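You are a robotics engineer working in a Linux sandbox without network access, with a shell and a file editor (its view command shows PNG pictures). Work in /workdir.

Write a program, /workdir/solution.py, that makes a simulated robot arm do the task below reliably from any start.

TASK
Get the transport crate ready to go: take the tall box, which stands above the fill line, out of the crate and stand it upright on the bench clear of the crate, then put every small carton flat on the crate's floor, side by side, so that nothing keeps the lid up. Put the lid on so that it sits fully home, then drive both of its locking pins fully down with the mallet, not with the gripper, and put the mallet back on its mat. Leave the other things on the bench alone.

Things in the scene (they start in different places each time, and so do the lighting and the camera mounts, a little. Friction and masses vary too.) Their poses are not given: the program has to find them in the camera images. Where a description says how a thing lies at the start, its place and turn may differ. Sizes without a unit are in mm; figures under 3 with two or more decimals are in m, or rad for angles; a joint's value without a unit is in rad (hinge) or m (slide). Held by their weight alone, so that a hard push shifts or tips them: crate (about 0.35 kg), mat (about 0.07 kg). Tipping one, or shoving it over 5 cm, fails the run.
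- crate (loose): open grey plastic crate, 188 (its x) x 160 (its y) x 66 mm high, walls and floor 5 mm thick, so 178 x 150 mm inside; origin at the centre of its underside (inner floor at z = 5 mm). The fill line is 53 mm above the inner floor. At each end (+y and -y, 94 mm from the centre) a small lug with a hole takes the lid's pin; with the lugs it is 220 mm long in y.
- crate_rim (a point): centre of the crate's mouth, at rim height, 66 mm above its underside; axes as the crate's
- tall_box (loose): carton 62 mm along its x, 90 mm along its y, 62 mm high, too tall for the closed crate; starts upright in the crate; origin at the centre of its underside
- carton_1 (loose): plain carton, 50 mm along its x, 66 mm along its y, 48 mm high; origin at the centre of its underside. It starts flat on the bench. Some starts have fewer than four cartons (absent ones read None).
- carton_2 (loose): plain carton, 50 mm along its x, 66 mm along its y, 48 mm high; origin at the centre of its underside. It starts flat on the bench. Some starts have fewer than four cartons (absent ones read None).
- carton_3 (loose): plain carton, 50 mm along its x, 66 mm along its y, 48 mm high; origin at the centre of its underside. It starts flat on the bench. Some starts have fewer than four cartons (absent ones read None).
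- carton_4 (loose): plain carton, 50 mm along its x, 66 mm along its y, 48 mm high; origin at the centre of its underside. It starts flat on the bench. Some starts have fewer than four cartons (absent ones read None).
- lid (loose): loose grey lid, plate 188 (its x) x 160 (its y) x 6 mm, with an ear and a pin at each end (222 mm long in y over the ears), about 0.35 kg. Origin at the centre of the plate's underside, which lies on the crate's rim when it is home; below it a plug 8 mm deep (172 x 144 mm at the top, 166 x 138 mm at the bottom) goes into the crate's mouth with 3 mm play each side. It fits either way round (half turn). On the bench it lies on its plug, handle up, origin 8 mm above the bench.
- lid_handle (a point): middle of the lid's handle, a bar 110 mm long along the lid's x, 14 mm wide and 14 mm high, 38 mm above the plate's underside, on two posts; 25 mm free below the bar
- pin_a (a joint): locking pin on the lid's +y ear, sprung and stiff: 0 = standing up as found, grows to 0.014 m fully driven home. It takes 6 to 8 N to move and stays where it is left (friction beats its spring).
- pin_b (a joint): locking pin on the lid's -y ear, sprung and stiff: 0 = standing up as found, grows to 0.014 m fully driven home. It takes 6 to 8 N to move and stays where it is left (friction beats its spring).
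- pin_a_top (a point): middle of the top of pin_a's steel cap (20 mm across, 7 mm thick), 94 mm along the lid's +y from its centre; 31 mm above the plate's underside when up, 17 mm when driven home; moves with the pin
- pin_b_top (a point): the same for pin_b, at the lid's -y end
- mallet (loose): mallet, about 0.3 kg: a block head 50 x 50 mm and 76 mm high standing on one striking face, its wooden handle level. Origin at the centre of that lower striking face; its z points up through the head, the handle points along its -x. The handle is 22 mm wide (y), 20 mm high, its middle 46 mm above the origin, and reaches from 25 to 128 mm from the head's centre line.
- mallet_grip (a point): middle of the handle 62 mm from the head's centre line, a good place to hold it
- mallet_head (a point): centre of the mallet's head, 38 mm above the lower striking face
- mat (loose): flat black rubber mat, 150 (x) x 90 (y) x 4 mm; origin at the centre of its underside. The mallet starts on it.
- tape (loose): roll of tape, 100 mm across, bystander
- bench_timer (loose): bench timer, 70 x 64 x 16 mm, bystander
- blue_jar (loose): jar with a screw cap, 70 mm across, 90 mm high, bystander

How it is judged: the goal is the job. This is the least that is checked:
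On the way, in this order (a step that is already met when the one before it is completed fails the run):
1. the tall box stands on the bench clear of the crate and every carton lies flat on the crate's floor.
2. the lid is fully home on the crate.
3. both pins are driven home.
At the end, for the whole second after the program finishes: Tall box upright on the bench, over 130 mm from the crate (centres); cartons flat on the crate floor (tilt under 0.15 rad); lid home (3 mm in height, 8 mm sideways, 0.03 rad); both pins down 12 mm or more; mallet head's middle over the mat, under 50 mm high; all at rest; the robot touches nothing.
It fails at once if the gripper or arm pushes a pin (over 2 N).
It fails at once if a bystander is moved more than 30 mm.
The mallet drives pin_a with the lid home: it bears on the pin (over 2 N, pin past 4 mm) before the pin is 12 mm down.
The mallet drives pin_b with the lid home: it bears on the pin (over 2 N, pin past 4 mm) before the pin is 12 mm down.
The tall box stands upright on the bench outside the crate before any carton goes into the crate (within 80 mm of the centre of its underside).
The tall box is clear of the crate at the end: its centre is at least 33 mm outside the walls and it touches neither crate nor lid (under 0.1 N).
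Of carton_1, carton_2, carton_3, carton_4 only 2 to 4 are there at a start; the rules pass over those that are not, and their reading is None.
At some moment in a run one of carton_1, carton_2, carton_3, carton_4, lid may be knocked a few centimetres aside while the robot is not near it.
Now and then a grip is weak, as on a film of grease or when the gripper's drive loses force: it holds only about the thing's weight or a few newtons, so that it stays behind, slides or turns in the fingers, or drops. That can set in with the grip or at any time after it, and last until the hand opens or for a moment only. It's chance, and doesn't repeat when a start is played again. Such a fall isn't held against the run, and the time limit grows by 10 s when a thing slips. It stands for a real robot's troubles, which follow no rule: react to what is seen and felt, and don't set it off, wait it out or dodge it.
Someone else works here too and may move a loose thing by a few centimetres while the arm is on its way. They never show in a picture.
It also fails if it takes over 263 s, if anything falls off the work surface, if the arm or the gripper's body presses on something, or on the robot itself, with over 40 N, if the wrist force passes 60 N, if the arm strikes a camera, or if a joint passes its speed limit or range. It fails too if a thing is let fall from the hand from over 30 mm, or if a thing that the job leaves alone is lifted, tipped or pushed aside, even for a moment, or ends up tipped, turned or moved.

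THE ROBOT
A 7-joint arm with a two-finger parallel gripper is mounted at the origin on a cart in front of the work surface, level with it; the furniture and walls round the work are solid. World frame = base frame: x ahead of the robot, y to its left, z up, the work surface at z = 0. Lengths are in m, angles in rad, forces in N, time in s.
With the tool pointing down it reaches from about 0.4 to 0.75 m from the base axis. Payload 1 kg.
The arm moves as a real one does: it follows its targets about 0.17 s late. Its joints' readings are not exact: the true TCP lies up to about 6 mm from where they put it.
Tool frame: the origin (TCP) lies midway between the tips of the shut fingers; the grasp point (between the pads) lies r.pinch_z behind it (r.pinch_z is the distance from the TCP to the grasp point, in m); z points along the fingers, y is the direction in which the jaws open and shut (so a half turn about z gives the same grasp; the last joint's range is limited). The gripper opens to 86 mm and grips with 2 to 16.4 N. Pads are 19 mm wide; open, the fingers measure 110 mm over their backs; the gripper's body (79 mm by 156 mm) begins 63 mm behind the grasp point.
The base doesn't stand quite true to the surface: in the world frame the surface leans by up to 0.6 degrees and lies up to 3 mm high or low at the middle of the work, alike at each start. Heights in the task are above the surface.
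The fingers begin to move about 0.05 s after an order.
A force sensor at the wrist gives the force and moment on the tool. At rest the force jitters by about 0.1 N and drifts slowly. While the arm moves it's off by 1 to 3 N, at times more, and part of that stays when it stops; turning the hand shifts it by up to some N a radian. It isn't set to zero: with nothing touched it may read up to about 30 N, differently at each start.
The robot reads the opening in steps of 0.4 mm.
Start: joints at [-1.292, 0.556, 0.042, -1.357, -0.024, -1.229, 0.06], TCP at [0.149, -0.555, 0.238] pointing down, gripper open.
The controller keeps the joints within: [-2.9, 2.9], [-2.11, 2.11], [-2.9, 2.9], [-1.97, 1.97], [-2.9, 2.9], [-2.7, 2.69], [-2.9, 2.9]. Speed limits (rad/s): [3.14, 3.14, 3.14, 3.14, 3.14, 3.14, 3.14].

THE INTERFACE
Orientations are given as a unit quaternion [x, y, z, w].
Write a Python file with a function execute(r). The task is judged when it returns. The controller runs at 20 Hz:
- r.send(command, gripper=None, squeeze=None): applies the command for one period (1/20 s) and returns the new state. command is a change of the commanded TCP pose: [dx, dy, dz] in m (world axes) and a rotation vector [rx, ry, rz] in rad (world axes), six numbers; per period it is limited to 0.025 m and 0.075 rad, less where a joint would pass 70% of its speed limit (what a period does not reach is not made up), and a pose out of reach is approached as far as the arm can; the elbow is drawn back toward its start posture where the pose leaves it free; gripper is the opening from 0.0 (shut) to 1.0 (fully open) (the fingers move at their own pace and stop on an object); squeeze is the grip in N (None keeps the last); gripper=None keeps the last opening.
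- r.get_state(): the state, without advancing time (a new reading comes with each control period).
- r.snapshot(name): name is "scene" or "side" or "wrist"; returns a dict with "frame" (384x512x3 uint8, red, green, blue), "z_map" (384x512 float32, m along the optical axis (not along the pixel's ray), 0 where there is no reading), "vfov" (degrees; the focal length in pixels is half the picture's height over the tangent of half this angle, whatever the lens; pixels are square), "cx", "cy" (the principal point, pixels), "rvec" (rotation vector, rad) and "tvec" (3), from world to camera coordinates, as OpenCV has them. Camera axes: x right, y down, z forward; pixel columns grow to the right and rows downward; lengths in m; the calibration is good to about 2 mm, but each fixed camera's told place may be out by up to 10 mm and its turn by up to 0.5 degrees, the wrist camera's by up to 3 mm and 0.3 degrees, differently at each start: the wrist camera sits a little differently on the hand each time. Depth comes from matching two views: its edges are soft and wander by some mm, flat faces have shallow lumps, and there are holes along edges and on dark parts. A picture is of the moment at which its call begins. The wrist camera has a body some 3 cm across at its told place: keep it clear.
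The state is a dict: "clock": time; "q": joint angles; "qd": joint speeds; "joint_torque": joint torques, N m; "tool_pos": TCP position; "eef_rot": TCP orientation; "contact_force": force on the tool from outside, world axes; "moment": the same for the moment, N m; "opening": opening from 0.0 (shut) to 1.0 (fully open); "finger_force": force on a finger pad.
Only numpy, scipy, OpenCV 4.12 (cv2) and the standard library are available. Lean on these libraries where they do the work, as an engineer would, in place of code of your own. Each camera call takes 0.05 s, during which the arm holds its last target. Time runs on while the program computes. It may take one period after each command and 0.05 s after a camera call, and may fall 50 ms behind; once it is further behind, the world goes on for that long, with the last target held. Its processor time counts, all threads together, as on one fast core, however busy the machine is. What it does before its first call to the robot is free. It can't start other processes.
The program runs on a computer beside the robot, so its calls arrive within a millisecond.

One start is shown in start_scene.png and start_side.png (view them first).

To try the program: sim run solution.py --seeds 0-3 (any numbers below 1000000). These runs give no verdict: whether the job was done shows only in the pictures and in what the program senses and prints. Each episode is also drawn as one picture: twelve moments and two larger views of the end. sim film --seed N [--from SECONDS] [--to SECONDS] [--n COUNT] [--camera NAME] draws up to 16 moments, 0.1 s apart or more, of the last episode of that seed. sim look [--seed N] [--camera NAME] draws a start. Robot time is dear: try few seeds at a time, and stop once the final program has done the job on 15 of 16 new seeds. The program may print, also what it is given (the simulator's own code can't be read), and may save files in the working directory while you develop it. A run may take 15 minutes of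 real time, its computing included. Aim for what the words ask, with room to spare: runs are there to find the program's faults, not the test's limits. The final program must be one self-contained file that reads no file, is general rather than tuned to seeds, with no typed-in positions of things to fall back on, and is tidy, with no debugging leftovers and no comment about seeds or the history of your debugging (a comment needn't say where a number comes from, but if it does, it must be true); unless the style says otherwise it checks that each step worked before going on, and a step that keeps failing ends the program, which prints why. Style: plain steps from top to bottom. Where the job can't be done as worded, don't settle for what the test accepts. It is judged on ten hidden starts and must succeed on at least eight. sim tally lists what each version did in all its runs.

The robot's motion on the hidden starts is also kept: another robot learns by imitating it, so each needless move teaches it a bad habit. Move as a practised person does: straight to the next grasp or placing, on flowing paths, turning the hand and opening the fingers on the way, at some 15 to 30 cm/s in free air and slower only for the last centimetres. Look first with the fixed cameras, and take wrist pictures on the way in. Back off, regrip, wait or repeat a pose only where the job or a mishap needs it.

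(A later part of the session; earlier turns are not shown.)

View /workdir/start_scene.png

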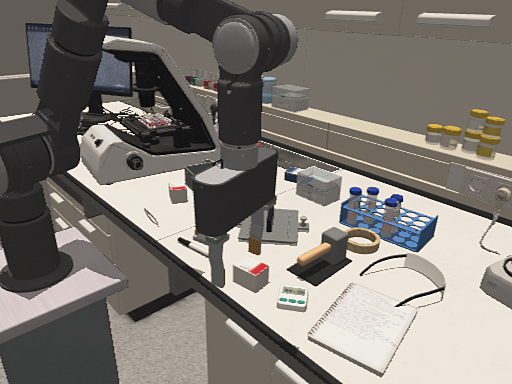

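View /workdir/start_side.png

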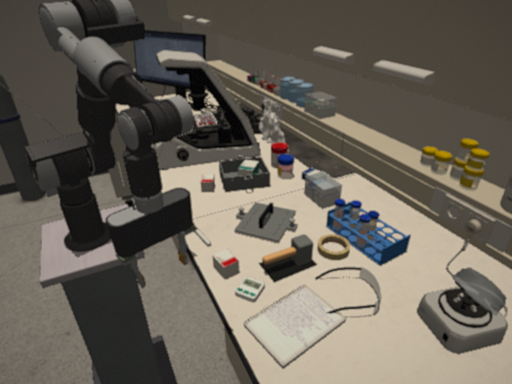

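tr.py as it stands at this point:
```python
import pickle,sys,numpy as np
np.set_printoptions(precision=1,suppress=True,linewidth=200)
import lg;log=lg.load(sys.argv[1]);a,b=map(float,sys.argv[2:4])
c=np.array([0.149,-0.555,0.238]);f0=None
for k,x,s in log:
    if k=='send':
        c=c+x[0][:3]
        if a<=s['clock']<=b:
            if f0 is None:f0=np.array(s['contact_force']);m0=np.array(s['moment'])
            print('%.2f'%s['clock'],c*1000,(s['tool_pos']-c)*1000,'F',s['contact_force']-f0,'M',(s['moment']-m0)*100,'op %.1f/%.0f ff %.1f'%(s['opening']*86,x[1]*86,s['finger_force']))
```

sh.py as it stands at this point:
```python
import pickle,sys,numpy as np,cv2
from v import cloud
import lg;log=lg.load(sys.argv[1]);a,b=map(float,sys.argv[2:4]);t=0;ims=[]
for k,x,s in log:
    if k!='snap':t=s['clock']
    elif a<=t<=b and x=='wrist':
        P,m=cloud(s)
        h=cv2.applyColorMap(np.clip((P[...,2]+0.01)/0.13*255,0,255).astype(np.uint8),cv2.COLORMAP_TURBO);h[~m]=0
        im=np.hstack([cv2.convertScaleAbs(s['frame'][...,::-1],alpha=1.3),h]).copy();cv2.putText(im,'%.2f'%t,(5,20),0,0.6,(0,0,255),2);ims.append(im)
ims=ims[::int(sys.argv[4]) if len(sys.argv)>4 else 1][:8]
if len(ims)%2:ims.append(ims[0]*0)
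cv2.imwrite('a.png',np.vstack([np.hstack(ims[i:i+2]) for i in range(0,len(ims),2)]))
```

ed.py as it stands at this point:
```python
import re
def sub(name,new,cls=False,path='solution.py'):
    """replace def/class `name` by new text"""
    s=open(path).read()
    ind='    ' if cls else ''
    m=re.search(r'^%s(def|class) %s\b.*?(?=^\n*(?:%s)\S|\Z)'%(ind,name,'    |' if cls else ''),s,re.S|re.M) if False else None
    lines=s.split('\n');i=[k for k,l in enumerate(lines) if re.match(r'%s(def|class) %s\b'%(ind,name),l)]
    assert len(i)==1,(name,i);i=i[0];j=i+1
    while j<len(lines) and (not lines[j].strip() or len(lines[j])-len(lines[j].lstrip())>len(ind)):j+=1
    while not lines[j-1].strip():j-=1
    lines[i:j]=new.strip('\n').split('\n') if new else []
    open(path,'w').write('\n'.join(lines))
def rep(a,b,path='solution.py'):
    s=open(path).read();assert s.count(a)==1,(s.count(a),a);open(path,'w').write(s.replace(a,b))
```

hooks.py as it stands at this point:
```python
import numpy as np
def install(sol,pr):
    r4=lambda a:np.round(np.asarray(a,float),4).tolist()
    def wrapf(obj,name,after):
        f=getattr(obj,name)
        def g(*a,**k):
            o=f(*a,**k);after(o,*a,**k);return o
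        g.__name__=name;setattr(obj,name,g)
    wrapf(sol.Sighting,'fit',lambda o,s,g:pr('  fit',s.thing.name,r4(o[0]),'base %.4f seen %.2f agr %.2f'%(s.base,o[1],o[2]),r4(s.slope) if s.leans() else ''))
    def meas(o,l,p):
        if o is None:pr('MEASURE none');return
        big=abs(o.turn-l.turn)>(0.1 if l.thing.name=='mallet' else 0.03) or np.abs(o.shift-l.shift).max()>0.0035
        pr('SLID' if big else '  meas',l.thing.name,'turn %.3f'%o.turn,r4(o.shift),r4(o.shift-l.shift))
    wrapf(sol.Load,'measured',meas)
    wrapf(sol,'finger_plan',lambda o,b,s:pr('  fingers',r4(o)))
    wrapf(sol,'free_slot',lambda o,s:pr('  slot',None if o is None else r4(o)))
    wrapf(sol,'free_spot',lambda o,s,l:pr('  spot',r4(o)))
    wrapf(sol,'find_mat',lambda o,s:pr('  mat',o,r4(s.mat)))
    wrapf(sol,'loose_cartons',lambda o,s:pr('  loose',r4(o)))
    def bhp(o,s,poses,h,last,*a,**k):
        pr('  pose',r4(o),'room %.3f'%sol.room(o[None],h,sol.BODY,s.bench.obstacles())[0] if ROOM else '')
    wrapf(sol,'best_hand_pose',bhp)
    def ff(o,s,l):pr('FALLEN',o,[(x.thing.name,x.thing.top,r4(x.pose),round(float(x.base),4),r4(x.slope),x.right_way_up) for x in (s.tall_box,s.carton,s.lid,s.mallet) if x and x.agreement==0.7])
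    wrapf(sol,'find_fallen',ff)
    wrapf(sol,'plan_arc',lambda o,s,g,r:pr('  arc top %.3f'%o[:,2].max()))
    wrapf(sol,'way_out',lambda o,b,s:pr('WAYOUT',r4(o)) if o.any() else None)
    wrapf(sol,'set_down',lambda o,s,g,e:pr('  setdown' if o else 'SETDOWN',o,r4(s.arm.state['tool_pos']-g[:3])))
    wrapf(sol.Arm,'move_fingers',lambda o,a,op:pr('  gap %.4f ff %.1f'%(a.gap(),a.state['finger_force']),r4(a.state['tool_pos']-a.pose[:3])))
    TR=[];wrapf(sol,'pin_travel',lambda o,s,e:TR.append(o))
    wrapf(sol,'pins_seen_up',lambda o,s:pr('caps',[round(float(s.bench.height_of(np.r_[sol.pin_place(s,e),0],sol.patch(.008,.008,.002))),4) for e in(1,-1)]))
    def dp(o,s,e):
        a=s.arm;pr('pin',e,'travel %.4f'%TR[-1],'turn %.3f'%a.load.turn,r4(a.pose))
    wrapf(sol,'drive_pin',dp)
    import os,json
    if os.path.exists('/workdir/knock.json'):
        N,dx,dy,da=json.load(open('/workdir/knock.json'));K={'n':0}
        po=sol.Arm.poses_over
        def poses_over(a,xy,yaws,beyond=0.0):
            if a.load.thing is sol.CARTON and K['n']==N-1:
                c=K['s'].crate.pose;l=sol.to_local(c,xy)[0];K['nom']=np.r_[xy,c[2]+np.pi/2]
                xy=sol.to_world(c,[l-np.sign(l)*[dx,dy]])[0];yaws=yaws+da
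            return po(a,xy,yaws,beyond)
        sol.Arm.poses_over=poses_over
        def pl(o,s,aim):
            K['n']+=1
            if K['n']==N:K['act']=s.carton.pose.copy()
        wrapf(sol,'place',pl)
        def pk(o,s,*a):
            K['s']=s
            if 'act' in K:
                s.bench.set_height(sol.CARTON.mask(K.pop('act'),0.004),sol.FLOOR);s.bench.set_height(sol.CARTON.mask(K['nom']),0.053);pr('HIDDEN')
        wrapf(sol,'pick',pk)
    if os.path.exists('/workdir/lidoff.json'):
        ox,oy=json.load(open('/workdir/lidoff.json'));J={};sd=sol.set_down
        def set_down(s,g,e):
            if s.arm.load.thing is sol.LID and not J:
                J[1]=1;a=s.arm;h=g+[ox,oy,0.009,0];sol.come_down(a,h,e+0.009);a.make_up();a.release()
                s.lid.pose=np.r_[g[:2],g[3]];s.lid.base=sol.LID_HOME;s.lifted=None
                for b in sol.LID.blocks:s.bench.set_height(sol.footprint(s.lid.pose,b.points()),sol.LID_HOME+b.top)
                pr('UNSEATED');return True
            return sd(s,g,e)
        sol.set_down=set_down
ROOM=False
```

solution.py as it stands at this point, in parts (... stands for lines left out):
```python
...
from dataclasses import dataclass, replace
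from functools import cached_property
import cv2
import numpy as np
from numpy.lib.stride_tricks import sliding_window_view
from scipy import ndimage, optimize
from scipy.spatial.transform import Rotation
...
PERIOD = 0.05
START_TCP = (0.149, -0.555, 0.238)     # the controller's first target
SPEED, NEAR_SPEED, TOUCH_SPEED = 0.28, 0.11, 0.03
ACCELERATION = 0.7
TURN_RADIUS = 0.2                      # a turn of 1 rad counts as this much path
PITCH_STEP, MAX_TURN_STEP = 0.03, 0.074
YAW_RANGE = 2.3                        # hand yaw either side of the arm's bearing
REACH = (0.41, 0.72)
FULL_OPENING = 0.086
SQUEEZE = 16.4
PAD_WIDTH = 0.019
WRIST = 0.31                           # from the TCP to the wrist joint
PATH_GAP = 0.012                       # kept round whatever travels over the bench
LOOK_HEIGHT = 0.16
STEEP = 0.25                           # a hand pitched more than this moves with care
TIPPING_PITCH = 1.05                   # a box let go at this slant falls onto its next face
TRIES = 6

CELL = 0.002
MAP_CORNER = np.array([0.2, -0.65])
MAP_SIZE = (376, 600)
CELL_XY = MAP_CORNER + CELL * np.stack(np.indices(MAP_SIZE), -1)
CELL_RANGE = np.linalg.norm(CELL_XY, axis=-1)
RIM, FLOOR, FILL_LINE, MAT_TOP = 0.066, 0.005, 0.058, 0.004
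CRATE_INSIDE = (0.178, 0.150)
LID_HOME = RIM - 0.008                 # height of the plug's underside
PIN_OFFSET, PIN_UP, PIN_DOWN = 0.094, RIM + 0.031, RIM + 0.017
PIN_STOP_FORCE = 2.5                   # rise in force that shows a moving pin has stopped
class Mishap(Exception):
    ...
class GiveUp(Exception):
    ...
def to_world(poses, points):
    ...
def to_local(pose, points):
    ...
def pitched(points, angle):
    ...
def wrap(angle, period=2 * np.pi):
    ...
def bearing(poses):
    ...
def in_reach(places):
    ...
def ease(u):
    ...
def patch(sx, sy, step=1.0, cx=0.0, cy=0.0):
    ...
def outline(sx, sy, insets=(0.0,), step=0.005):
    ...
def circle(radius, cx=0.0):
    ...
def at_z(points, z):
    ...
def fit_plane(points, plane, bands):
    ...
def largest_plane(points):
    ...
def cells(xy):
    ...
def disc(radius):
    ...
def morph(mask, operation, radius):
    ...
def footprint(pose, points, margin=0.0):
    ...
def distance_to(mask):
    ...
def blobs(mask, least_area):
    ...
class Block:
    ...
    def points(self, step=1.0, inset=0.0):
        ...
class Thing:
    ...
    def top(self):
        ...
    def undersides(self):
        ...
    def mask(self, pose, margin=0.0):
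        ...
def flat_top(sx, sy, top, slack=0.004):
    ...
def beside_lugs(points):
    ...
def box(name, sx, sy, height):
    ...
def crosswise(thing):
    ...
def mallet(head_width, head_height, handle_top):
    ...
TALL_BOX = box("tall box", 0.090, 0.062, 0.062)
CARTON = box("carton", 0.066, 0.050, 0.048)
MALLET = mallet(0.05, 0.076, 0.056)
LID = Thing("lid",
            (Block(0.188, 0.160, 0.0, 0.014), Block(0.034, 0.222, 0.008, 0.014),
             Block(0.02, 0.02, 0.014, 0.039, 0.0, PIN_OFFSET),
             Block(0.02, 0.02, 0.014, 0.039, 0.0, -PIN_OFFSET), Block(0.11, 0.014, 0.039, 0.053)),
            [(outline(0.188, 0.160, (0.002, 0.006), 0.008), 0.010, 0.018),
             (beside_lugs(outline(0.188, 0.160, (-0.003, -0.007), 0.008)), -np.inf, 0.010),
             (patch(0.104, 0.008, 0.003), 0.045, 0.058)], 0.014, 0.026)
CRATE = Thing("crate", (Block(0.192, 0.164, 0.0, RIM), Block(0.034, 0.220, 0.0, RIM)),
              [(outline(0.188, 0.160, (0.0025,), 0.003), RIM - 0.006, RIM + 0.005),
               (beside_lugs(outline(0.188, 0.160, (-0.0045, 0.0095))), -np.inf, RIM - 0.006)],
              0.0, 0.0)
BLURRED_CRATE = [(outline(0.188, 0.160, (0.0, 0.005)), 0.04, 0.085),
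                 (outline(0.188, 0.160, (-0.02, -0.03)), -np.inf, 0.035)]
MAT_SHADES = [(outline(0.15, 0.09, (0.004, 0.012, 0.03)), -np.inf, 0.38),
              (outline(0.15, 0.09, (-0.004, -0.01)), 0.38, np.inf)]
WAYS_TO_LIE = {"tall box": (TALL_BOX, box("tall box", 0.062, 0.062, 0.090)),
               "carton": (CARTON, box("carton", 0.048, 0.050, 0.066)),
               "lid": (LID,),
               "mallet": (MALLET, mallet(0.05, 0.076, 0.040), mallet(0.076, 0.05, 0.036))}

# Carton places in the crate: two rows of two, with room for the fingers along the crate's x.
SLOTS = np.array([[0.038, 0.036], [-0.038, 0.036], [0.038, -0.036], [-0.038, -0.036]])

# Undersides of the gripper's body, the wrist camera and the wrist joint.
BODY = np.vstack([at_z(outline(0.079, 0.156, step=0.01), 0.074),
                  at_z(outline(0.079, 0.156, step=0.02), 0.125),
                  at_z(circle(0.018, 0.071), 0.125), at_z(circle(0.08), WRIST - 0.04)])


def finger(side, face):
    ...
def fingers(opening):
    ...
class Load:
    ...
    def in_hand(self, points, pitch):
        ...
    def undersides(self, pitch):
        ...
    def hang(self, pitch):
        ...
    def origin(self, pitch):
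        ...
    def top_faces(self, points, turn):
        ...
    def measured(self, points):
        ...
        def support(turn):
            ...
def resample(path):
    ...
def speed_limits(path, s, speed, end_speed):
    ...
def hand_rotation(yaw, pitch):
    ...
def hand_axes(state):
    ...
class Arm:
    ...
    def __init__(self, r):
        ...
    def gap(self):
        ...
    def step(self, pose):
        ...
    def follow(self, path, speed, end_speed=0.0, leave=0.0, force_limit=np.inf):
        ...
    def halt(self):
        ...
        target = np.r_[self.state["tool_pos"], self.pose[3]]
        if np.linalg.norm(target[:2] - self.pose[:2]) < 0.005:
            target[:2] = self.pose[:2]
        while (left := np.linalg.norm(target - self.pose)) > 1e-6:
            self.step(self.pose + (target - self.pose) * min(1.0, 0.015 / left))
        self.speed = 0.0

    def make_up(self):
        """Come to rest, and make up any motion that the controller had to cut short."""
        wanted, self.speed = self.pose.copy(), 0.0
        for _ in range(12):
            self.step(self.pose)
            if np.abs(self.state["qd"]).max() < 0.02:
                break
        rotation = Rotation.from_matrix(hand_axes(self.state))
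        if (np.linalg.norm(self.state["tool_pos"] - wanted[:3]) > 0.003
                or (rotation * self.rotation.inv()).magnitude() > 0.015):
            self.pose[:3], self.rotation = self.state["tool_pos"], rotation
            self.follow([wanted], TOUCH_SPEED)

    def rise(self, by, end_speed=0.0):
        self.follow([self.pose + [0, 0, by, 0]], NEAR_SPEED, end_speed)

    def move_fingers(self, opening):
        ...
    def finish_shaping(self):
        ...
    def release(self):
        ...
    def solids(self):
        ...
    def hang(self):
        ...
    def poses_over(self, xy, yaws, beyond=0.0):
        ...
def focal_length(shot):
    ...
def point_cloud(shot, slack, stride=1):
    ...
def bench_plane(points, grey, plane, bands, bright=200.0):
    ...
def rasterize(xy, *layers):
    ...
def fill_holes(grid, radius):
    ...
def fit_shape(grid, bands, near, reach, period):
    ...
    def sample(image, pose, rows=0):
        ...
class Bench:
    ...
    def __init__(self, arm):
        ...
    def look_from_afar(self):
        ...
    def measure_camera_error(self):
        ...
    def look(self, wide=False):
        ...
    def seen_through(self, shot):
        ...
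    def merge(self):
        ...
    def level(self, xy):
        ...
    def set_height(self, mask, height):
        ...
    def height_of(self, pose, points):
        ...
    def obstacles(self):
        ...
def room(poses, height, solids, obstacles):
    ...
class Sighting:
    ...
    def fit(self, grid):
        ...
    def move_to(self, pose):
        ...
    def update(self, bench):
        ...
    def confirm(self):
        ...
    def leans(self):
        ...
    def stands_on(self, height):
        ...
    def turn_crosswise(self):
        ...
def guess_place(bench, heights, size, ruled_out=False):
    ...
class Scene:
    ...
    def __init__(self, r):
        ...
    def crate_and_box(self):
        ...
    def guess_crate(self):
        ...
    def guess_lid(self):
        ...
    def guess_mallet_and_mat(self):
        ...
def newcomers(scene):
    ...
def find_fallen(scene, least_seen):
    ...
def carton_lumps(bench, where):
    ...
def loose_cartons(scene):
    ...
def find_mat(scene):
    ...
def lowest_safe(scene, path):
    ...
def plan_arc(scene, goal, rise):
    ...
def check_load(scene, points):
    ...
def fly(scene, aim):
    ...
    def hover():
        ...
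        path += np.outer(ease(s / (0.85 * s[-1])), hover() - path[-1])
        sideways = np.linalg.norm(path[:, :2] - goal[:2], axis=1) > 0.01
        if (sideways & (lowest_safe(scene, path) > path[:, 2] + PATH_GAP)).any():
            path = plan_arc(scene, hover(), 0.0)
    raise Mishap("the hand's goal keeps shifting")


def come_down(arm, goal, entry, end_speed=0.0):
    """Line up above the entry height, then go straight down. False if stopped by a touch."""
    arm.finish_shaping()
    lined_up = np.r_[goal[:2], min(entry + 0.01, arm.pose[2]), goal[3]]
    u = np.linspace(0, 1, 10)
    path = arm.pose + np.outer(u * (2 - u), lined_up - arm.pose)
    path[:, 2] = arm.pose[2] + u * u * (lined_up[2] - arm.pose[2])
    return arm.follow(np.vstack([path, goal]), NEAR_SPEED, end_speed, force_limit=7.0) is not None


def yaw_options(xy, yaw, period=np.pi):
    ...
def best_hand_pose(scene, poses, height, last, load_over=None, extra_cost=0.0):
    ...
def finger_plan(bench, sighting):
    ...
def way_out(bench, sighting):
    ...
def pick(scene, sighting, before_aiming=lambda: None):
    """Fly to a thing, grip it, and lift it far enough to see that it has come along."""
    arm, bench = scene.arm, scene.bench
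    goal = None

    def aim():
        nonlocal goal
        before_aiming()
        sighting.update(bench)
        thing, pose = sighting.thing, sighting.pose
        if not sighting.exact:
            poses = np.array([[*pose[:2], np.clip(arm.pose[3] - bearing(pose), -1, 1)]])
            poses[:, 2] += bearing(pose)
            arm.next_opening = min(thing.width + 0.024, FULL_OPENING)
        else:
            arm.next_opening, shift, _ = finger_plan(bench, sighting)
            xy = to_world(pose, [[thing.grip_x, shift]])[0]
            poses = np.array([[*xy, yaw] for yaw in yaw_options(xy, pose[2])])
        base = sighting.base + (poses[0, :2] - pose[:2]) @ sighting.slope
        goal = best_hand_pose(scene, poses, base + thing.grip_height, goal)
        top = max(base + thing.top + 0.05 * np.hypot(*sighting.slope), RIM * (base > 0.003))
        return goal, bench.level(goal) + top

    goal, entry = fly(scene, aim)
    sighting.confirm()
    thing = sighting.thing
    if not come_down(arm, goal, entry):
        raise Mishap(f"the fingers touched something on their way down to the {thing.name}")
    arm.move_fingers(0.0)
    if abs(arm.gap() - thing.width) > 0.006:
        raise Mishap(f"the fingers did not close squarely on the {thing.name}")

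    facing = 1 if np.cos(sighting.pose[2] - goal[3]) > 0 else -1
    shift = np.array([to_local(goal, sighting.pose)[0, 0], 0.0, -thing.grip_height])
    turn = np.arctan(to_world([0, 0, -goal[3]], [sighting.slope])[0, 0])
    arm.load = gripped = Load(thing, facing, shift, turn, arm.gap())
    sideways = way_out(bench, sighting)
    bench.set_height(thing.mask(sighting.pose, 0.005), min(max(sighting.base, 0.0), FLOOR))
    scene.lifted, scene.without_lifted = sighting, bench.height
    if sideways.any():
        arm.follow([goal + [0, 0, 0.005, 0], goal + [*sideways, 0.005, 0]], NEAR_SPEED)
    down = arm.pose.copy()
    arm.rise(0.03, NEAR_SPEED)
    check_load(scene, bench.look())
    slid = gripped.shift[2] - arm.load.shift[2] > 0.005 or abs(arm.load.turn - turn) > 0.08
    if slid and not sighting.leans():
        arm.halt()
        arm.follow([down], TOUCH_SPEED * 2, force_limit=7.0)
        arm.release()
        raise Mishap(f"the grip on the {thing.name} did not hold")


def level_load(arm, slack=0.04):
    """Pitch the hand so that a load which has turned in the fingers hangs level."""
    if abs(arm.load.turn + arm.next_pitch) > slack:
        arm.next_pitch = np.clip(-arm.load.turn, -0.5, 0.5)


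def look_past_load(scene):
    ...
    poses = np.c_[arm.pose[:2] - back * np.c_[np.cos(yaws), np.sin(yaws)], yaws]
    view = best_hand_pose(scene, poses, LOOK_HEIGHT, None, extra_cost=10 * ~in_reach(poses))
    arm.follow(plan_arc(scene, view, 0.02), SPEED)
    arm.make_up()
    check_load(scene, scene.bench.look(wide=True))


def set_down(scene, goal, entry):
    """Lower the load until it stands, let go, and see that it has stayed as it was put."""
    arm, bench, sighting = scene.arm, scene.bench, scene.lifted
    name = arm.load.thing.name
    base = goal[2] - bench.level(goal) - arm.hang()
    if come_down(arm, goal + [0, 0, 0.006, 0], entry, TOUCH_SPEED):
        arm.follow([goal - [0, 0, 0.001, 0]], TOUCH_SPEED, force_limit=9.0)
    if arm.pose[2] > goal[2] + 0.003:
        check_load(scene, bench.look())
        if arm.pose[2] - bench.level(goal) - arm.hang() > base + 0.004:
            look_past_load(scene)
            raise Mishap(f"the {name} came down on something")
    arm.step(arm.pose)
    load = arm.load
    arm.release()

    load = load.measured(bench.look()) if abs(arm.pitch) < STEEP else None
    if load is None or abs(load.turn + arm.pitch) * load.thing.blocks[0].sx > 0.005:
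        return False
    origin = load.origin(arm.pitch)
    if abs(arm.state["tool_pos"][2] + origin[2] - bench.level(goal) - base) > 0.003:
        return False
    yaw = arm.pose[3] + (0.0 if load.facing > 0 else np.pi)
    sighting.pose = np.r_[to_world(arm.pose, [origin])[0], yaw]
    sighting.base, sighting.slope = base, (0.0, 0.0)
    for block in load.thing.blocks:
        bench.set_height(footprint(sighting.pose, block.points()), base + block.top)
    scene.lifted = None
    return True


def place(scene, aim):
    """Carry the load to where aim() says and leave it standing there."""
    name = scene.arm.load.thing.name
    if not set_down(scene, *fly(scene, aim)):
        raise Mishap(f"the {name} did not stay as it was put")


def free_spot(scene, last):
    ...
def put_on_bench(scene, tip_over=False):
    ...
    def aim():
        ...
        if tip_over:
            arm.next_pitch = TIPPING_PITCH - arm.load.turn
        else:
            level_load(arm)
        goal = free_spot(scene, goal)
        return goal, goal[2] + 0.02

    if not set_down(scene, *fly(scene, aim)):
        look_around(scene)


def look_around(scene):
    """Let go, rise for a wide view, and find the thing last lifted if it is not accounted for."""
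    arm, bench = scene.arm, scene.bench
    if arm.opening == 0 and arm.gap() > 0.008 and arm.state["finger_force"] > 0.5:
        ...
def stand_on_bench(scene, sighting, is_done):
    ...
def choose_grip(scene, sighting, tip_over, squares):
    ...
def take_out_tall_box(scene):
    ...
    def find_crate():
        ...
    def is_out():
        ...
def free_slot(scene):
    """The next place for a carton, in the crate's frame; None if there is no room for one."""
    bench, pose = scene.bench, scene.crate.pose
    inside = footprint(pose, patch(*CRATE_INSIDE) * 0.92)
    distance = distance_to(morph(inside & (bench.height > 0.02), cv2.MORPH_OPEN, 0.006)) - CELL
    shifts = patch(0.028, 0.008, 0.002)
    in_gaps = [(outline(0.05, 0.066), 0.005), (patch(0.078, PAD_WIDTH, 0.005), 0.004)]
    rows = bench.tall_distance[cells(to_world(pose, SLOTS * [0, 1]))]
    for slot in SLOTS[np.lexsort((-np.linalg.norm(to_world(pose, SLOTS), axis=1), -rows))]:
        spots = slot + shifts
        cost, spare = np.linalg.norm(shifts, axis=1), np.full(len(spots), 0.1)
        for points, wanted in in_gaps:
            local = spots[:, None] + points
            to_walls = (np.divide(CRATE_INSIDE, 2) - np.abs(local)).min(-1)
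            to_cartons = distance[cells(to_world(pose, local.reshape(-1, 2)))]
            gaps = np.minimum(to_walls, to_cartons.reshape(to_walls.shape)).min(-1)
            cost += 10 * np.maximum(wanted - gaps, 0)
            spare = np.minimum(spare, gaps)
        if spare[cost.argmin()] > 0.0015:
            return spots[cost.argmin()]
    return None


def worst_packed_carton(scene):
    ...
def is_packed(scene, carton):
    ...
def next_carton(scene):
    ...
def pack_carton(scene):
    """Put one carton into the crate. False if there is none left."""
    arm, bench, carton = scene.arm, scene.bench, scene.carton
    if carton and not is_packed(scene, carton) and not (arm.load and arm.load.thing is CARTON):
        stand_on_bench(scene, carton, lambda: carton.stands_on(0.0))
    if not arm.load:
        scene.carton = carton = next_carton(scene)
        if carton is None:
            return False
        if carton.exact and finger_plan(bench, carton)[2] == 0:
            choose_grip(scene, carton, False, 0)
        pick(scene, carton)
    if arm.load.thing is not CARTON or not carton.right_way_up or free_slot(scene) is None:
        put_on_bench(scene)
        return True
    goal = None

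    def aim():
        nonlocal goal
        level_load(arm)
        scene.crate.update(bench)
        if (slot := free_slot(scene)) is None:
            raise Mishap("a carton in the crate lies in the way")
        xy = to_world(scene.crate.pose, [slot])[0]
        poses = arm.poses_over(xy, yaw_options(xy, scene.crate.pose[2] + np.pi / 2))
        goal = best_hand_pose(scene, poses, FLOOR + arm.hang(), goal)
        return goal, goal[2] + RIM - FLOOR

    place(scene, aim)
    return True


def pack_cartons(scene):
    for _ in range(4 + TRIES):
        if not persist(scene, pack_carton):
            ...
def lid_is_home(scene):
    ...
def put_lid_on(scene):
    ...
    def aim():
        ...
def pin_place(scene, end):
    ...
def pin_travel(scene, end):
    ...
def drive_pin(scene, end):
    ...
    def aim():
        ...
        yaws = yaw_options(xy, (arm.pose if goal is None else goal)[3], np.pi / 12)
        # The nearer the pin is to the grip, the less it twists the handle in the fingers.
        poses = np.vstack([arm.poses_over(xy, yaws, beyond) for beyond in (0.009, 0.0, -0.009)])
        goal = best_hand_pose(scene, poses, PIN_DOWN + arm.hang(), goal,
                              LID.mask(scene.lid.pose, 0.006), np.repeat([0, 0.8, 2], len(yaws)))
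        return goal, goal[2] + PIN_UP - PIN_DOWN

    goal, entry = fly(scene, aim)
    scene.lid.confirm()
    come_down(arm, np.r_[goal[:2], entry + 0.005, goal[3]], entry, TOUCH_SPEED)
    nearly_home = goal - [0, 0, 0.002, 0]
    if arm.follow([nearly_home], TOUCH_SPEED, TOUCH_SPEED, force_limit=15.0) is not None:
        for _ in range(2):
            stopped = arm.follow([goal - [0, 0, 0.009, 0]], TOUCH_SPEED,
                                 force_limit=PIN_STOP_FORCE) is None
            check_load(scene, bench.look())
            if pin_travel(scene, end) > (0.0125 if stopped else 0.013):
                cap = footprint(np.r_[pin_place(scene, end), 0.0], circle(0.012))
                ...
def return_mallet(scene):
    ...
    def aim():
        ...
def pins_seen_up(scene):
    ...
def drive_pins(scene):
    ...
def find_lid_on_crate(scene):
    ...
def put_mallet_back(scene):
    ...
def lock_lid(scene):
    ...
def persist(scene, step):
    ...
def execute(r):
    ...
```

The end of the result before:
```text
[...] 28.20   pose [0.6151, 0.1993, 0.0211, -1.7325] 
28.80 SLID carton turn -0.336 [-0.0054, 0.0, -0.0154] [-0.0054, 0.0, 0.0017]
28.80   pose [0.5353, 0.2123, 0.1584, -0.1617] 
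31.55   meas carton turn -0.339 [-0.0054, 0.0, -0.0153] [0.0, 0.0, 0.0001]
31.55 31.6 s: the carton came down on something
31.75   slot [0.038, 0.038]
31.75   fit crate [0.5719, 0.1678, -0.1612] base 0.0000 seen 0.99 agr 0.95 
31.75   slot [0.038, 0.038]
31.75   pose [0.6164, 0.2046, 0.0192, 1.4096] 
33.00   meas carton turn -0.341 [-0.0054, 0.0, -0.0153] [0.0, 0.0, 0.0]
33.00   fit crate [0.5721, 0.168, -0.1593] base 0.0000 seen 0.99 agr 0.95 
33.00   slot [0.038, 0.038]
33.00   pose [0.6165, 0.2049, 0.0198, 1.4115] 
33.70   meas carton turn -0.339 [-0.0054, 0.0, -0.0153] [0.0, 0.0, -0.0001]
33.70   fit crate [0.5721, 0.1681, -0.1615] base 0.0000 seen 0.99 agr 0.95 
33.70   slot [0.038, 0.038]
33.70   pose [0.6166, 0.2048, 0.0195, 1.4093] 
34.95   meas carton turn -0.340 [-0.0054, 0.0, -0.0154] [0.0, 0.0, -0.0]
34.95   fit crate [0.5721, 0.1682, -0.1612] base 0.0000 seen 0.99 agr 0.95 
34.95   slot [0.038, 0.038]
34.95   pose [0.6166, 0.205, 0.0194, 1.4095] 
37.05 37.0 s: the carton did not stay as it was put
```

```bash
cd /workdir && python3 tr.py 200 27.8 29; python3 tr.py 200 34.7 37.1; python3 sh.py 200 25 37.1 2
```

View /workdir/a.png

```text
27.80 [595.1 129.1 123.8] [-10.6 -40.1   5.4] F [0. 0. 0.] M [0. 0. 0.] op 50.2/0 ff 16.3
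27.85 [598.8 142.1 123.5] [-10.8 -43.6   5.9] F [ 0.2 -0.8  0.7] M [-2.1 -4.1  0.1] op 50.2/0 ff 16.3
27.90 [602.5 155.2 122.8] [-11.  -44.5   6.8] F [-0.6  0.9  1.3] M [ 3.3 -2.3  1.4] op 50.2/0 ff 16.3
27.95 [605.9 167.1 121.4] [-10.8 -42.9   7.9] F [-0.   1.9 -0. ] M [ 9.5 -3.8  1.8] op 50.2/0 ff 16.3
28.00 [608.8 177.2 119.4] [-10.  -39.7   9.3] F [0.3 3.6 1.1] M [12.3 -5.3  0.8] op 50.2/0 ff 16.3
28.05 [611.2 185.6 116.9] [ -8.9 -35.7  10.9] F [0.1 2.  0.9] M [14.9 -5.9  1.3] op 50.2/0 ff 16.3
28.10 [613.  192.  113.8] [ -7.6 -30.8  12.6] F [-0.5  2.3  1.1] M [14.8 -6.7  1.6] op 50.2/0 ff 16.3
28.15 [614.2 196.2 110.2] [ -6.1 -25.   14.1] F [-0.6  2.1  0. ] M [17.  -6.9  2.7] op 50.2/0 ff 16.3
28.20 [614.9 198.8 106.2] [ -4.7 -19.   15.4] F [-0.8  2.3  0.6] M [18.6 -7.2  1.2] op 50.2/0 ff 16.3
28.30 [615.1 199.2 100.8] [-2.4 -8.1 14.6] F [-0.9  2.4  0.4] M [20.6 -7.3  1.1] op 50.2/0 ff 16.3
28.35 [615.1 199.3  95.3] [-2.3 -5.9 17.1] F [-0.9  1.4  1. ] M [16.3 -3.9  2.2] op 50.2/0 ff 16.3
28.40 [615.1 199.3  89.8] [-1.2 -4.6 19. ] F [-0.7  1.3  1.1] M [16.1 -6.   2. ] op 50.2/0 ff 16.3
28.45 [615.1 199.3  84.3] [ 0.  -3.7 19.8] F [-0.5  1.2  1. ] M [12.2 -6.3  2. ] op 50.2/0 ff 16.3
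28.50 [615.1 199.3  78.8] [ 1.2 -2.1 20.4] F [-0.2  1.2  0.9] M [10.5 -4.5  2.2] op 50.2/0 ff 16.3
28.55 [615.1 199.3  73.3] [ 2.3  0.7 20.9] F [1.2 1.8 1.1] M [ 16.1 -13.2   1.8] op 50.2/0 ff 16.3
28.60 [615.1 199.3  67.8] [ 1.6  2.8 20.6] F [0.4 2.4 1.1] M [18.3 -5.6  1.9] op 50.2/0 ff 16.3
28.65 [615.1 199.3  62.3] [ 0.8  2.9 19.9] F [-0.3  0.5  6.5] M [  1.2 -11.7 -10. ] op 50.2/0 ff 16.4
28.70 [615.1 199.3  56.8] [ 1.   0.8 21.4] F [-2.7  0.9  9.6] M [20.2 41.3  6.3] op 50.2/0 ff 16.4
28.75 [615.1 199.3  71.8] [ 1.  -1.3  1.9] F [-3.  -0.3  8.5] M [-3.2 49.2 11.1] op 50.2/0 ff 16.4
28.80 [615.1 199.3  78.2] [ 0.5 -2.7 -9.3] F [-0.8 -1.2  5.2] M [-13.6  -6.5   4.9] op 50.2/0 ff 16.4
28.90 [615.1 199.3  79.9] [  0.9  -0.7 -10.1] F [1.4 1.5 0.9] M [ 13.6 -17.6   1.2] op 50.2/0 ff 16.4
28.95 [615.1 199.3  83.4] [ -1.7   0.6 -13.3] F [-0.1  1.1 -0.2] M [12.4 -6.8  2. ] op 50.2/0 ff 16.4
29.00 [615.1 199.3  88.7] [ -3.2   1.2 -16.7] F [-1.1  1.7 -0.7] M [16.4  0.4  2. ] op 50.2/0 ff 16.4
34.70 [616.3 204.9 105.5] [ 0.2 -1.1  1.2] F [0. 0. 0.] M [0. 0. 0.] op 50.2/0 ff 16.4
34.75 [616.3 204.9 105.5] [ 0.2 -1.3  1. ] F [-0.2  0.1 -0.1] M [-0.8  1.1  0.5] op 50.2/0 ff 16.4
34.80 [616.3 204.9 105.5] [ 0.1 -1.2  0.9] F [-0.2  0.2 -0.2] M [-0.7 -0.4  0.5] op 50.2/0 ff 16.4
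34.85 [616.3 204.9 105.5] [ 0.1 -0.9  0.9] F [-0.1  0.3 -0. ] M [ 0.  -0.4  0. ] op 50.2/0 ff 16.4
34.90 [616.3 204.9 105.5] [ 0.1 -0.7  0.9] F [-0.2  0.4  0.1] M [ 0.6 -0.6  0.7] op 50.2/0 ff 16.4
34.95 [616.3 204.9 105.5] [-0.  -0.6  0.8] F [-0.2  0.4  0.1] M [ 0.7 -0.4  0.9] op 50.2/0 ff 16.4
35.05 [616.3 204.9 105.5] [-0.1 -0.5  0.6] F [-0.4  0.2  0. ] M [-0.1 -0.4  0.2] op 50.2/0 ff 16.4
35.10 [616.3 204.9 105.5] [-0.1 -0.4  0.6] F [-0.1  0.5 -0.1] M [ 0.3 -0.4  1.1] op 50.2/0 ff 16.4
35.15 [616.3 204.9 105.5] [-0.1 -0.4  0.6] F [-0.1  0.4  0.1] M [ 0.3 -0.2  0.6] op 50.2/0 ff 16.4
35.20 [616.3 204.9 105.5] [-0.1 -0.4  0.5] F [-0.4  0.3 -0.1] M [ 0.4 -0.2  0.5] op 50.2/0 ff 16.4
35.25 [616.3 204.9 105.5] [-0.1 -0.4  0.5] F [-0.3  0.3 -0.1] M [ 0.4 -0.2  1.1] op 50.2/0 ff 16.4
35.30 [616.3 204.9 105.5] [-0.1 -0.4  0.5] F [-0.3  0.3 -0. ] M [ 0.1 -0.5  0.4] op 50.2/0 ff 16.4
35.35 [616.3 204.9 105.5] [-0.2 -0.4  0.5] F [-0.4  0.2 -0. ] M [ 0.4 -0.3  0.4] op 50.2/0 ff 16.4
35.40 [616.3 204.9 105.5] [-0.2 -0.3  0.5] F [-0.4  0.2  0. ] M [0.6 0.3 0.5] op 50.2/0 ff 16.4
35.45 [616.3 204.9 105.5] [-0.2 -0.3  0.5] F [-0.2  0.2 -0.1] M [ 0.6 -0.7  0.1] op 50.2/0 ff 16.4
35.50 [616.3 204.9 105.5] [-0.2 -0.3  0.5] F [-0.3  0.2  0.1] M [-0.4 -0.9  0.4] op 50.2/0 ff 16.4
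35.55 [616.3 204.9 105.5] [-0.2 -0.3  0.5] F [-0.2  0.5 -0. ] M [-0.3 -0.3 -0.6] op 50.2/0 ff 16.4
35.60 [616.3 204.9 105.5] [-0.2 -0.3  0.5] F [-0.3  0.2  0. ] M [ 0.1  0.9 -0.9] op 50.2/0 ff 16.4
35.65 [616.4 204.9 103.8] [-0.3 -0.4  2.2] F [-0.3  0.2  0. ] M [ 0.   0.7 -0.3] op 50.2/0 ff 16.4
35.70 [616.5 205.  100.3] [-0.3 -0.4  5.5] F [-0.5  0.4  0.3] M [ 0.3  0.2 -0.6] op 50.2/0 ff 16.4
35.75 [616.6 205.   95.1] [-0.2 -0.4 10. ] F [0.1 0.4 0.4] M [ 0.9 -2.3 -0. ] op 50.2/0 ff 16.4
35.80 [616.6 205.   89.6] [-0.5 -0.4 13.5] F [-0.2  0.2  0.9] M [ 0.8 -0.1  0.8] op 50.2/0 ff 16.4
35.85 [616.6 205.   84.1] [-0.1 -0.3 15.5] F [-0.8  0.   0.6] M [1.2 0.3 0.8] op 50.2/0 ff 16.4
35.90 [616.6 205.   78.6] [ 0.6 -0.2 16.8] F [-0.5  0.5  0.9] M [ 1.1 -1.3 -0.5] op 50.2/0 ff 16.4
35.95 [616.6 205.   73.1] [ 1.3 -0.2 17.7] F [0.2 0.4 0.5] M [-0.3 -0.6  0.9] op 50.2/0 ff 16.4
36.00 [616.6 205.   67.6] [ 2.3 -0.2 18.5] F [0.1 1.2 1.3] M [-0.4 -0.8  0.2] op 50.2/0 ff 16.4
36.05 [616.6 205.   62.1] [ 3.  -0.2 18.9] F [0.1 0.4 0.2] M [-0.5 -4.8 -1.2] op 50.2/0 ff 16.4
36.10 [616.6 205.   56.6] [ 2.4 -0.3 18.7] F [-0.3  0.1 -0.1] M [ 0.2 -1.  -0.5] op 50.2/0 ff 16.4
36.15 [616.6 205.   51.1] [ 1.6 -0.2 18.2] F [-0.  -0.3 -0.7] M [-0.3  0.6  0.8] op 50.2/0 ff 16.4
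36.20 [616.6 205.   45.6] [ 1.  -0.1 17.9] F [ 0.4 -0.2 -0.9] M [ 0.1 -0.  -0.1] op 50.2/0 ff 16.4
36.25 [616.6 205.   40.1] [ 0.7 -0.1 17.8] F [ 0.3 -0.6 -0.3] M [-0.4 -0.9 -0.1] op 50.2/0 ff 16.4
36.30 [616.6 205.   34.6] [ 0.7 -0.2 17.8] F [ 0.5  0.1 -0. ] M [-0.4 -0.4  0.6] op 50.2/0 ff 16.4
36.35 [616.6 205.   29.6] [ 0.5 -0.2 17.2] F [0.1 0.2 0.2] M [-0.8 -1.3 -0.1] op 50.2/0 ff 16.4
36.40 [616.6 205.   27. ] [ 0.4 -0.3 14.4] F [-0.6 -0.1  0.2] M [-0.2 -1.8 -0.6] op 50.2/0 ff 16.4
36.45 [616.6 205.   25.4] [-0.  -0.3 10.8] F [-1.4  1.2  0.1] M [-0.8 -2.5 -0.1] op 50.2/0 ff 16.4
36.50 [616.6 205.   23.9] [-0.5 -0.4  8. ] F [-1.1  0.2 -0.8] M [-1.5  0.1  0.3] op 50.2/0 ff 16.4
36.55 [616.6 205.   22.4] [-0.6 -0.4  6.5] F [-0.9 -0.2 -0.2] M [-1.6 -0.6 -0.3] op 50.2/0 ff 16.4
36.60 [616.6 205.   20.9] [-0.3 -0.4  6. ] F [-0.5  0.4  0.2] M [-0.1 -1.6 -0.9] op 50.2/0 ff 16.4
36.65 [616.6 205.   19.8] [-0.3 -0.4  5.3] F [-0.1  0.3  0.3] M [ 0.1 -2.5 -1.2] op 50.2/0 ff 16.4
36.70 [616.6 205.   19. ] [-0.6 -0.3  4.3] F [ 0.3  0.6 -0.2] M [-0.1 -1.1 -0.1] op 50.2/0 ff 16.4
36.75 [616.6 205.   18.4] [-1.  -0.4  3.4] F [-0.1  0.5  0. ] M [ 0.2 -0.2  0.3] op 50.2/0 ff 16.4
36.80 [616.6 205.   18.4] [-1.2 -0.5  2.2] F [-1.5 -2.1  6.7] M [22.4 -5.4  0.9] op 50.2/0 ff 16.4
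36.85 [616.6 205.   18.4] [-0.9 -0.5  2.2] F [-1.8 -0.6  5.9] M [33.2  1.8  7.3] op 50.2/64 ff 16.4
36.90 [616.6 205.   18.4] [-1.1 -0.5  1.2] F [-0.2 -0.1  0.5] M [ 5.2 -3.  -0.7] op 54.1/64 ff 0.0
36.95 [616.6 205.   18.4] [-2.6 -0.4 -0.2] F [-0.8 -0.2  0.5] M [3.7 2.6 0.4] op 60.3/64 ff 0.0
37.00 [616.6 205.   18.4] [-2.8 -0.4 -0.6] F [-0.6  0.2  0.7] M [ 4.2  0.1 -0.4] op 62.8/64 ff 0.0
37.05 [616.6 205.   18.4] [-2.1 -0.4 -0.4] F [-0.3 -0.1  1.2] M [ 4.3 -2.4 -0.4] op 63.5/64 ff 0.0
37.10 [616.6 205.   18. ] [-1.3 -0.4  0.3] F [-0.5 -0.1  0.8] M [ 4.7 -2.5 -1. ] op 63.9/64 ff 0.0
```

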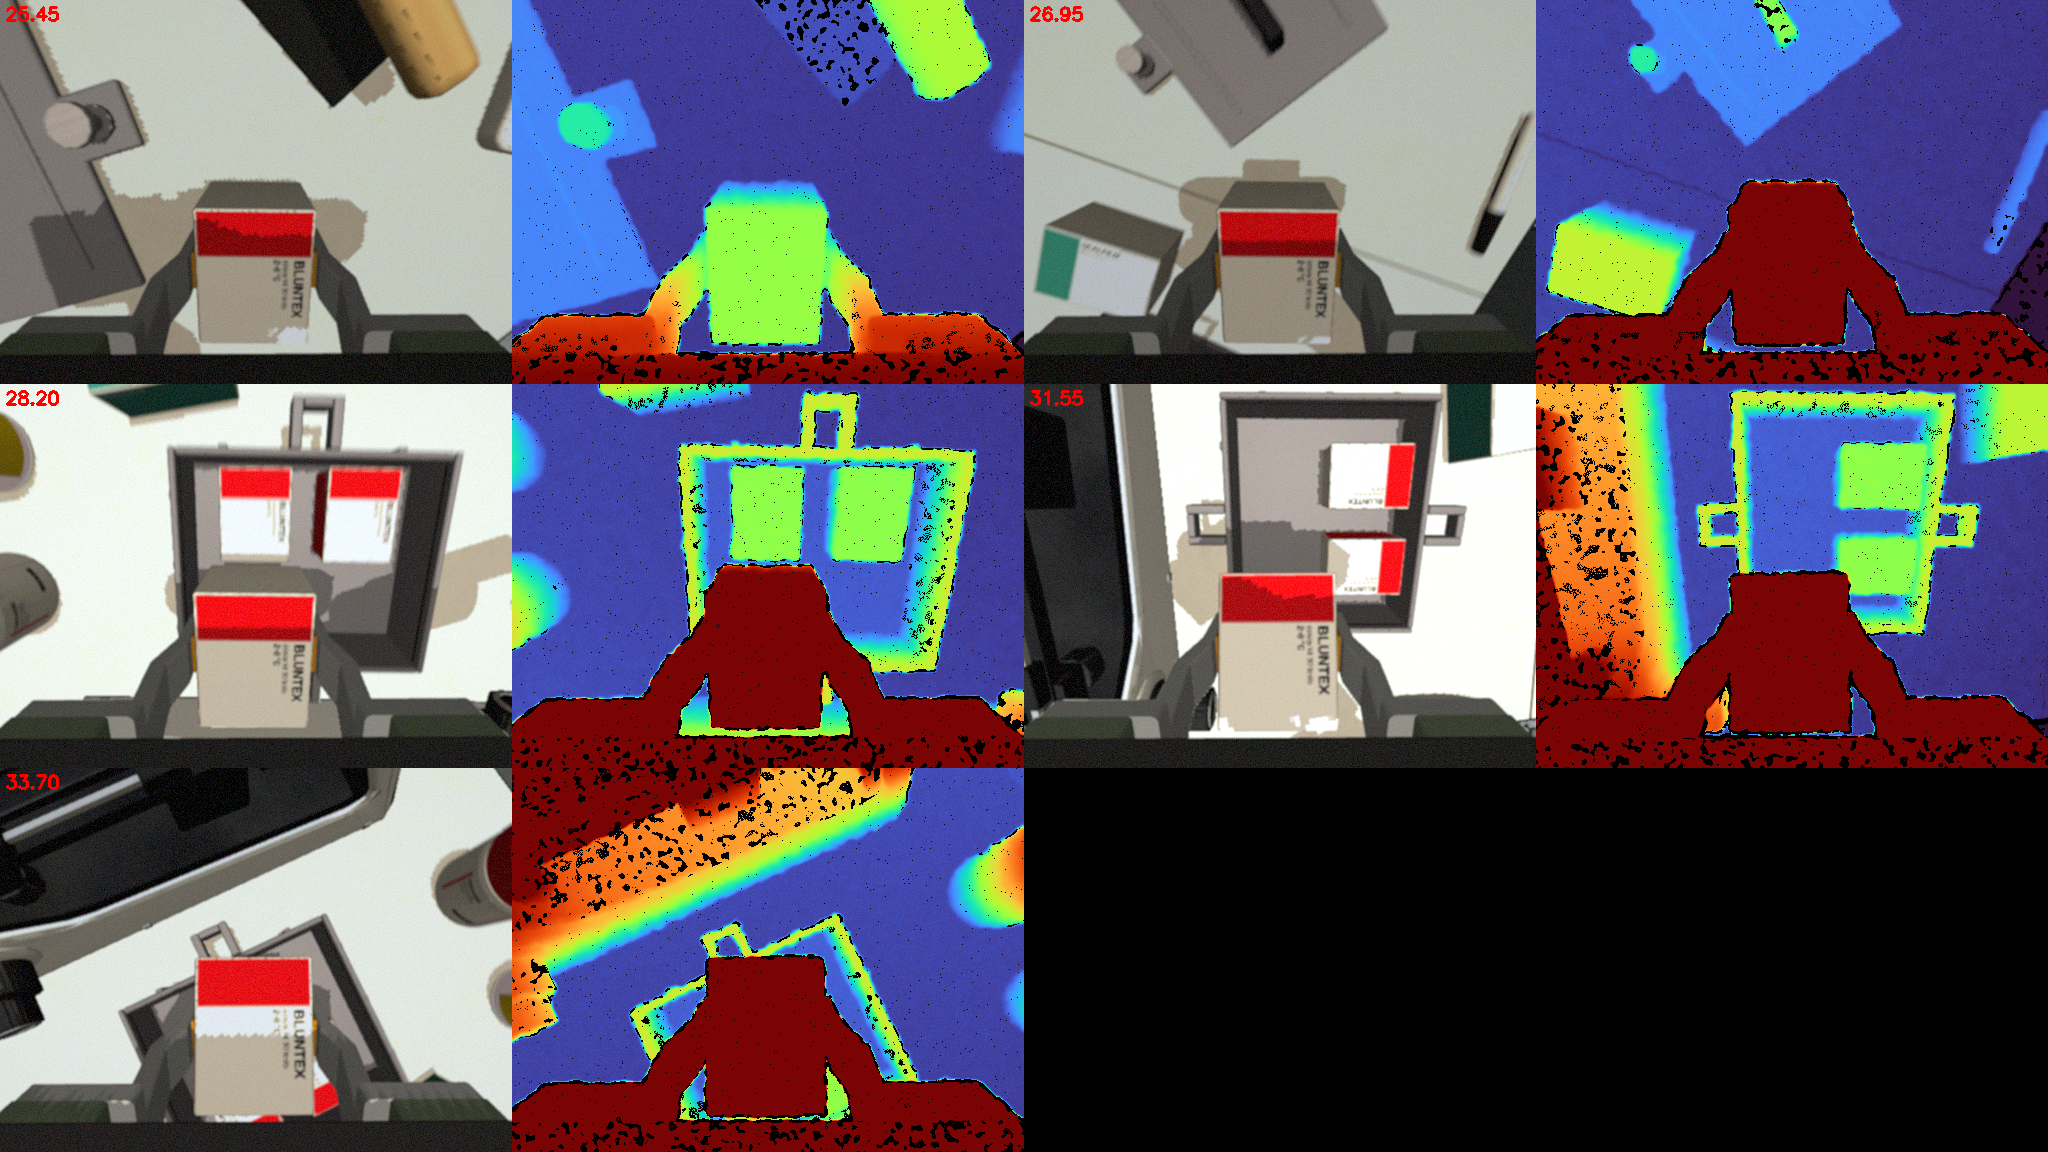

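```bash
cd /workdir && python3 - <<'E'
from ed import rep,sub
rep('''# Carton places in the crate: two rows of two, with room for the fingers along the crate's x.
SLOTS = np.array([[0.038, 0.036], [-0.038, 0.036], [0.038, -0.036], [-0.038, -0.036]])
''','''# Where cartons enter the crate: two rows of two, with room for the fingers along the crate's x.
# On the way down each moves out to its row's line, which leaves more room for the other row.
SLOTS = patch(0.076, 0.068)
ROW_LINE = 0.0395
''')
rep('''    shifts = patch(0.028, 0.008, 0.002)
    in_gaps = [(outline(0.05, 0.066), 0.005), (patch(0.078, PAD_WIDTH, 0.005), 0.004)]
''','''    shifts = patch(0.028, 0.0, 0.002)[:, None] + patch(0.0, 0.012, 0.001)
    shifts = shifts.reshape(-1, 2)
    in_gaps = [(outline(0.05, 0.066), 0.007), (patch(0.078, PAD_WIDTH, 0.005), 0.004)]
''')
rep('''            cost += 10 * np.maximum(wanted - gaps, 0)
''','''            cost += 10 * np.maximum(wanted - gaps, 0)
''')
rep('''    shifts = patch(0.028, 0.0, 0.002)[:, None] + patch(0.0, 0.012, 0.001)
    shifts = shifts.reshape(-1, 2)
''','''    shifts = patch(0.028, 0.012, 0.001)
''')
rep('''def come_down(arm, goal, entry, end_speed=0.0):
    """Line up above the entry height, then go straight down. False if stopped by a touch."""
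    arm.finish_shaping()
    lined_up = np.r_[goal[:2], min(entry + 0.01, arm.pose[2]), goal[3]]
''','''def come_down(arm, goal, entry, end_speed=0.0, drift=0.0):
    """Line up above the entry height, then descend in a line. False if stopped by a touch."""
    arm.finish_shaping()
    lined_up = np.r_[goal[:2] - drift, min(entry + 0.01, arm.pose[2]), goal[3]]
''')
rep('''def set_down(scene, goal, entry):
    """Lower the load until it stands, let go, and see that it has stayed as it was put."""
    arm, bench, sighting = scene.arm, scene.bench, scene.lifted
    name = arm.load.thing.name
''','''def set_down(scene, goal, entry, drift=0.0):
    """Lower the load until it stands and let go. True if it is seen to stay as it was put.

    `drift` is how far it is to move in x and y on its way down.
    """
    arm, bench, sighting = scene.arm, scene.bench, scene.lifted
    name = arm.load.thing.name
    goal = np.r_[goal[:2] + drift, goal[2:]]
''')
rep("entry, TOUCH_SPEED):\n        arm.follow([goal - [0, 0, 0.001","entry, TOUCH_SPEED, drift):\n        arm.follow([goal - [0, 0, 0.001")
rep("if abs(arm.pitch) < STEEP else None","if abs(arm.pitch) <= LEVELLING_PITCH else None")
rep("np.clip(-arm.load.turn, -0.5, 0.5)","np.clip(-arm.load.turn, -LEVELLING_PITCH, LEVELLING_PITCH)")
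rep('''TIPPING_PITCH =''','''LEVELLING_PITCH = 0.5                  # the most it is pitched to bring a turned load level
TIPPING_PITCH =''')
sub('place','')
rep('''    goal = None

    def aim():
        nonlocal goal
        level_load(arm)
        scene.crate.update(bench)
''','''    goal = slot = None

    def aim():
        nonlocal goal, slot
        level_load(arm)
        scene.crate.update(bench)
''')
rep('''    place(scene, aim)
    return True
''','''    goal, entry = fly(scene, aim)
    drift = to_world([0, 0, scene.crate.pose[2]], [[0, np.copysign(ROW_LINE, slot[1]) - slot[1]]])
    if not set_down(scene, goal, entry, drift[0]):
        raise Mishap("the carton did not stay as it was put")
    return True
''')
rep('''    place(scene, aim)
''','''    if not set_down(scene, *fly(scene, aim)):
        raise Mishap("the lid did not stay as it was put")
''')
sub('make_up','''    def make_up(self):
        """Let the arm catch up, and make up any motion that the controller had to cut short."""
        wanted, self.speed = self.pose.copy(), 0.0
        for _ in range(12):
            self.step(self.pose)
            rotation = Rotation.from_matrix(hand_axes(self.state))
            if (np.linalg.norm(self.state["tool_pos"] - wanted[:3]) < 0.003
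                    and (rotation * self.rotation.inv()).magnitude() < 0.015):
                return
        self.pose[:3], self.rotation = self.state["tool_pos"], rotation
        self.follow([wanted], TOUCH_SPEED)''',cls=True)
import re
s=open('solution.py').read();s=re.sub(r'\n{4,}','\n\n\n',s);open('solution.py','w').write(s)
h=open('hooks.py').read().replace("lambda o,s,g,e:pr('  setdown'","lambda o,s,g,e,*a:pr('  setdown'");open('hooks.py','w').write(h)
E
awk 'length>100' solution.py; grep -n "place(" solution.py | grep -v -e pin_place -e replace -e guess_place; python3 - <<'E'
import solution as S,time,numpy as np,gs
print(S.SLOTS,len(S.patch(0.028,0.012,0.001)))
k,d=next(gs.starts());sc=S.Scene(gs.R(d));t=time.time();print(S.free_slot(sc),time.time()-t)
E
```

```text
[[-0.038 -0.034]
 [ 0.038 -0.034]
 [-0.038  0.034]
 [ 0.038  0.034]] 377
None 0.015609979629516602
```

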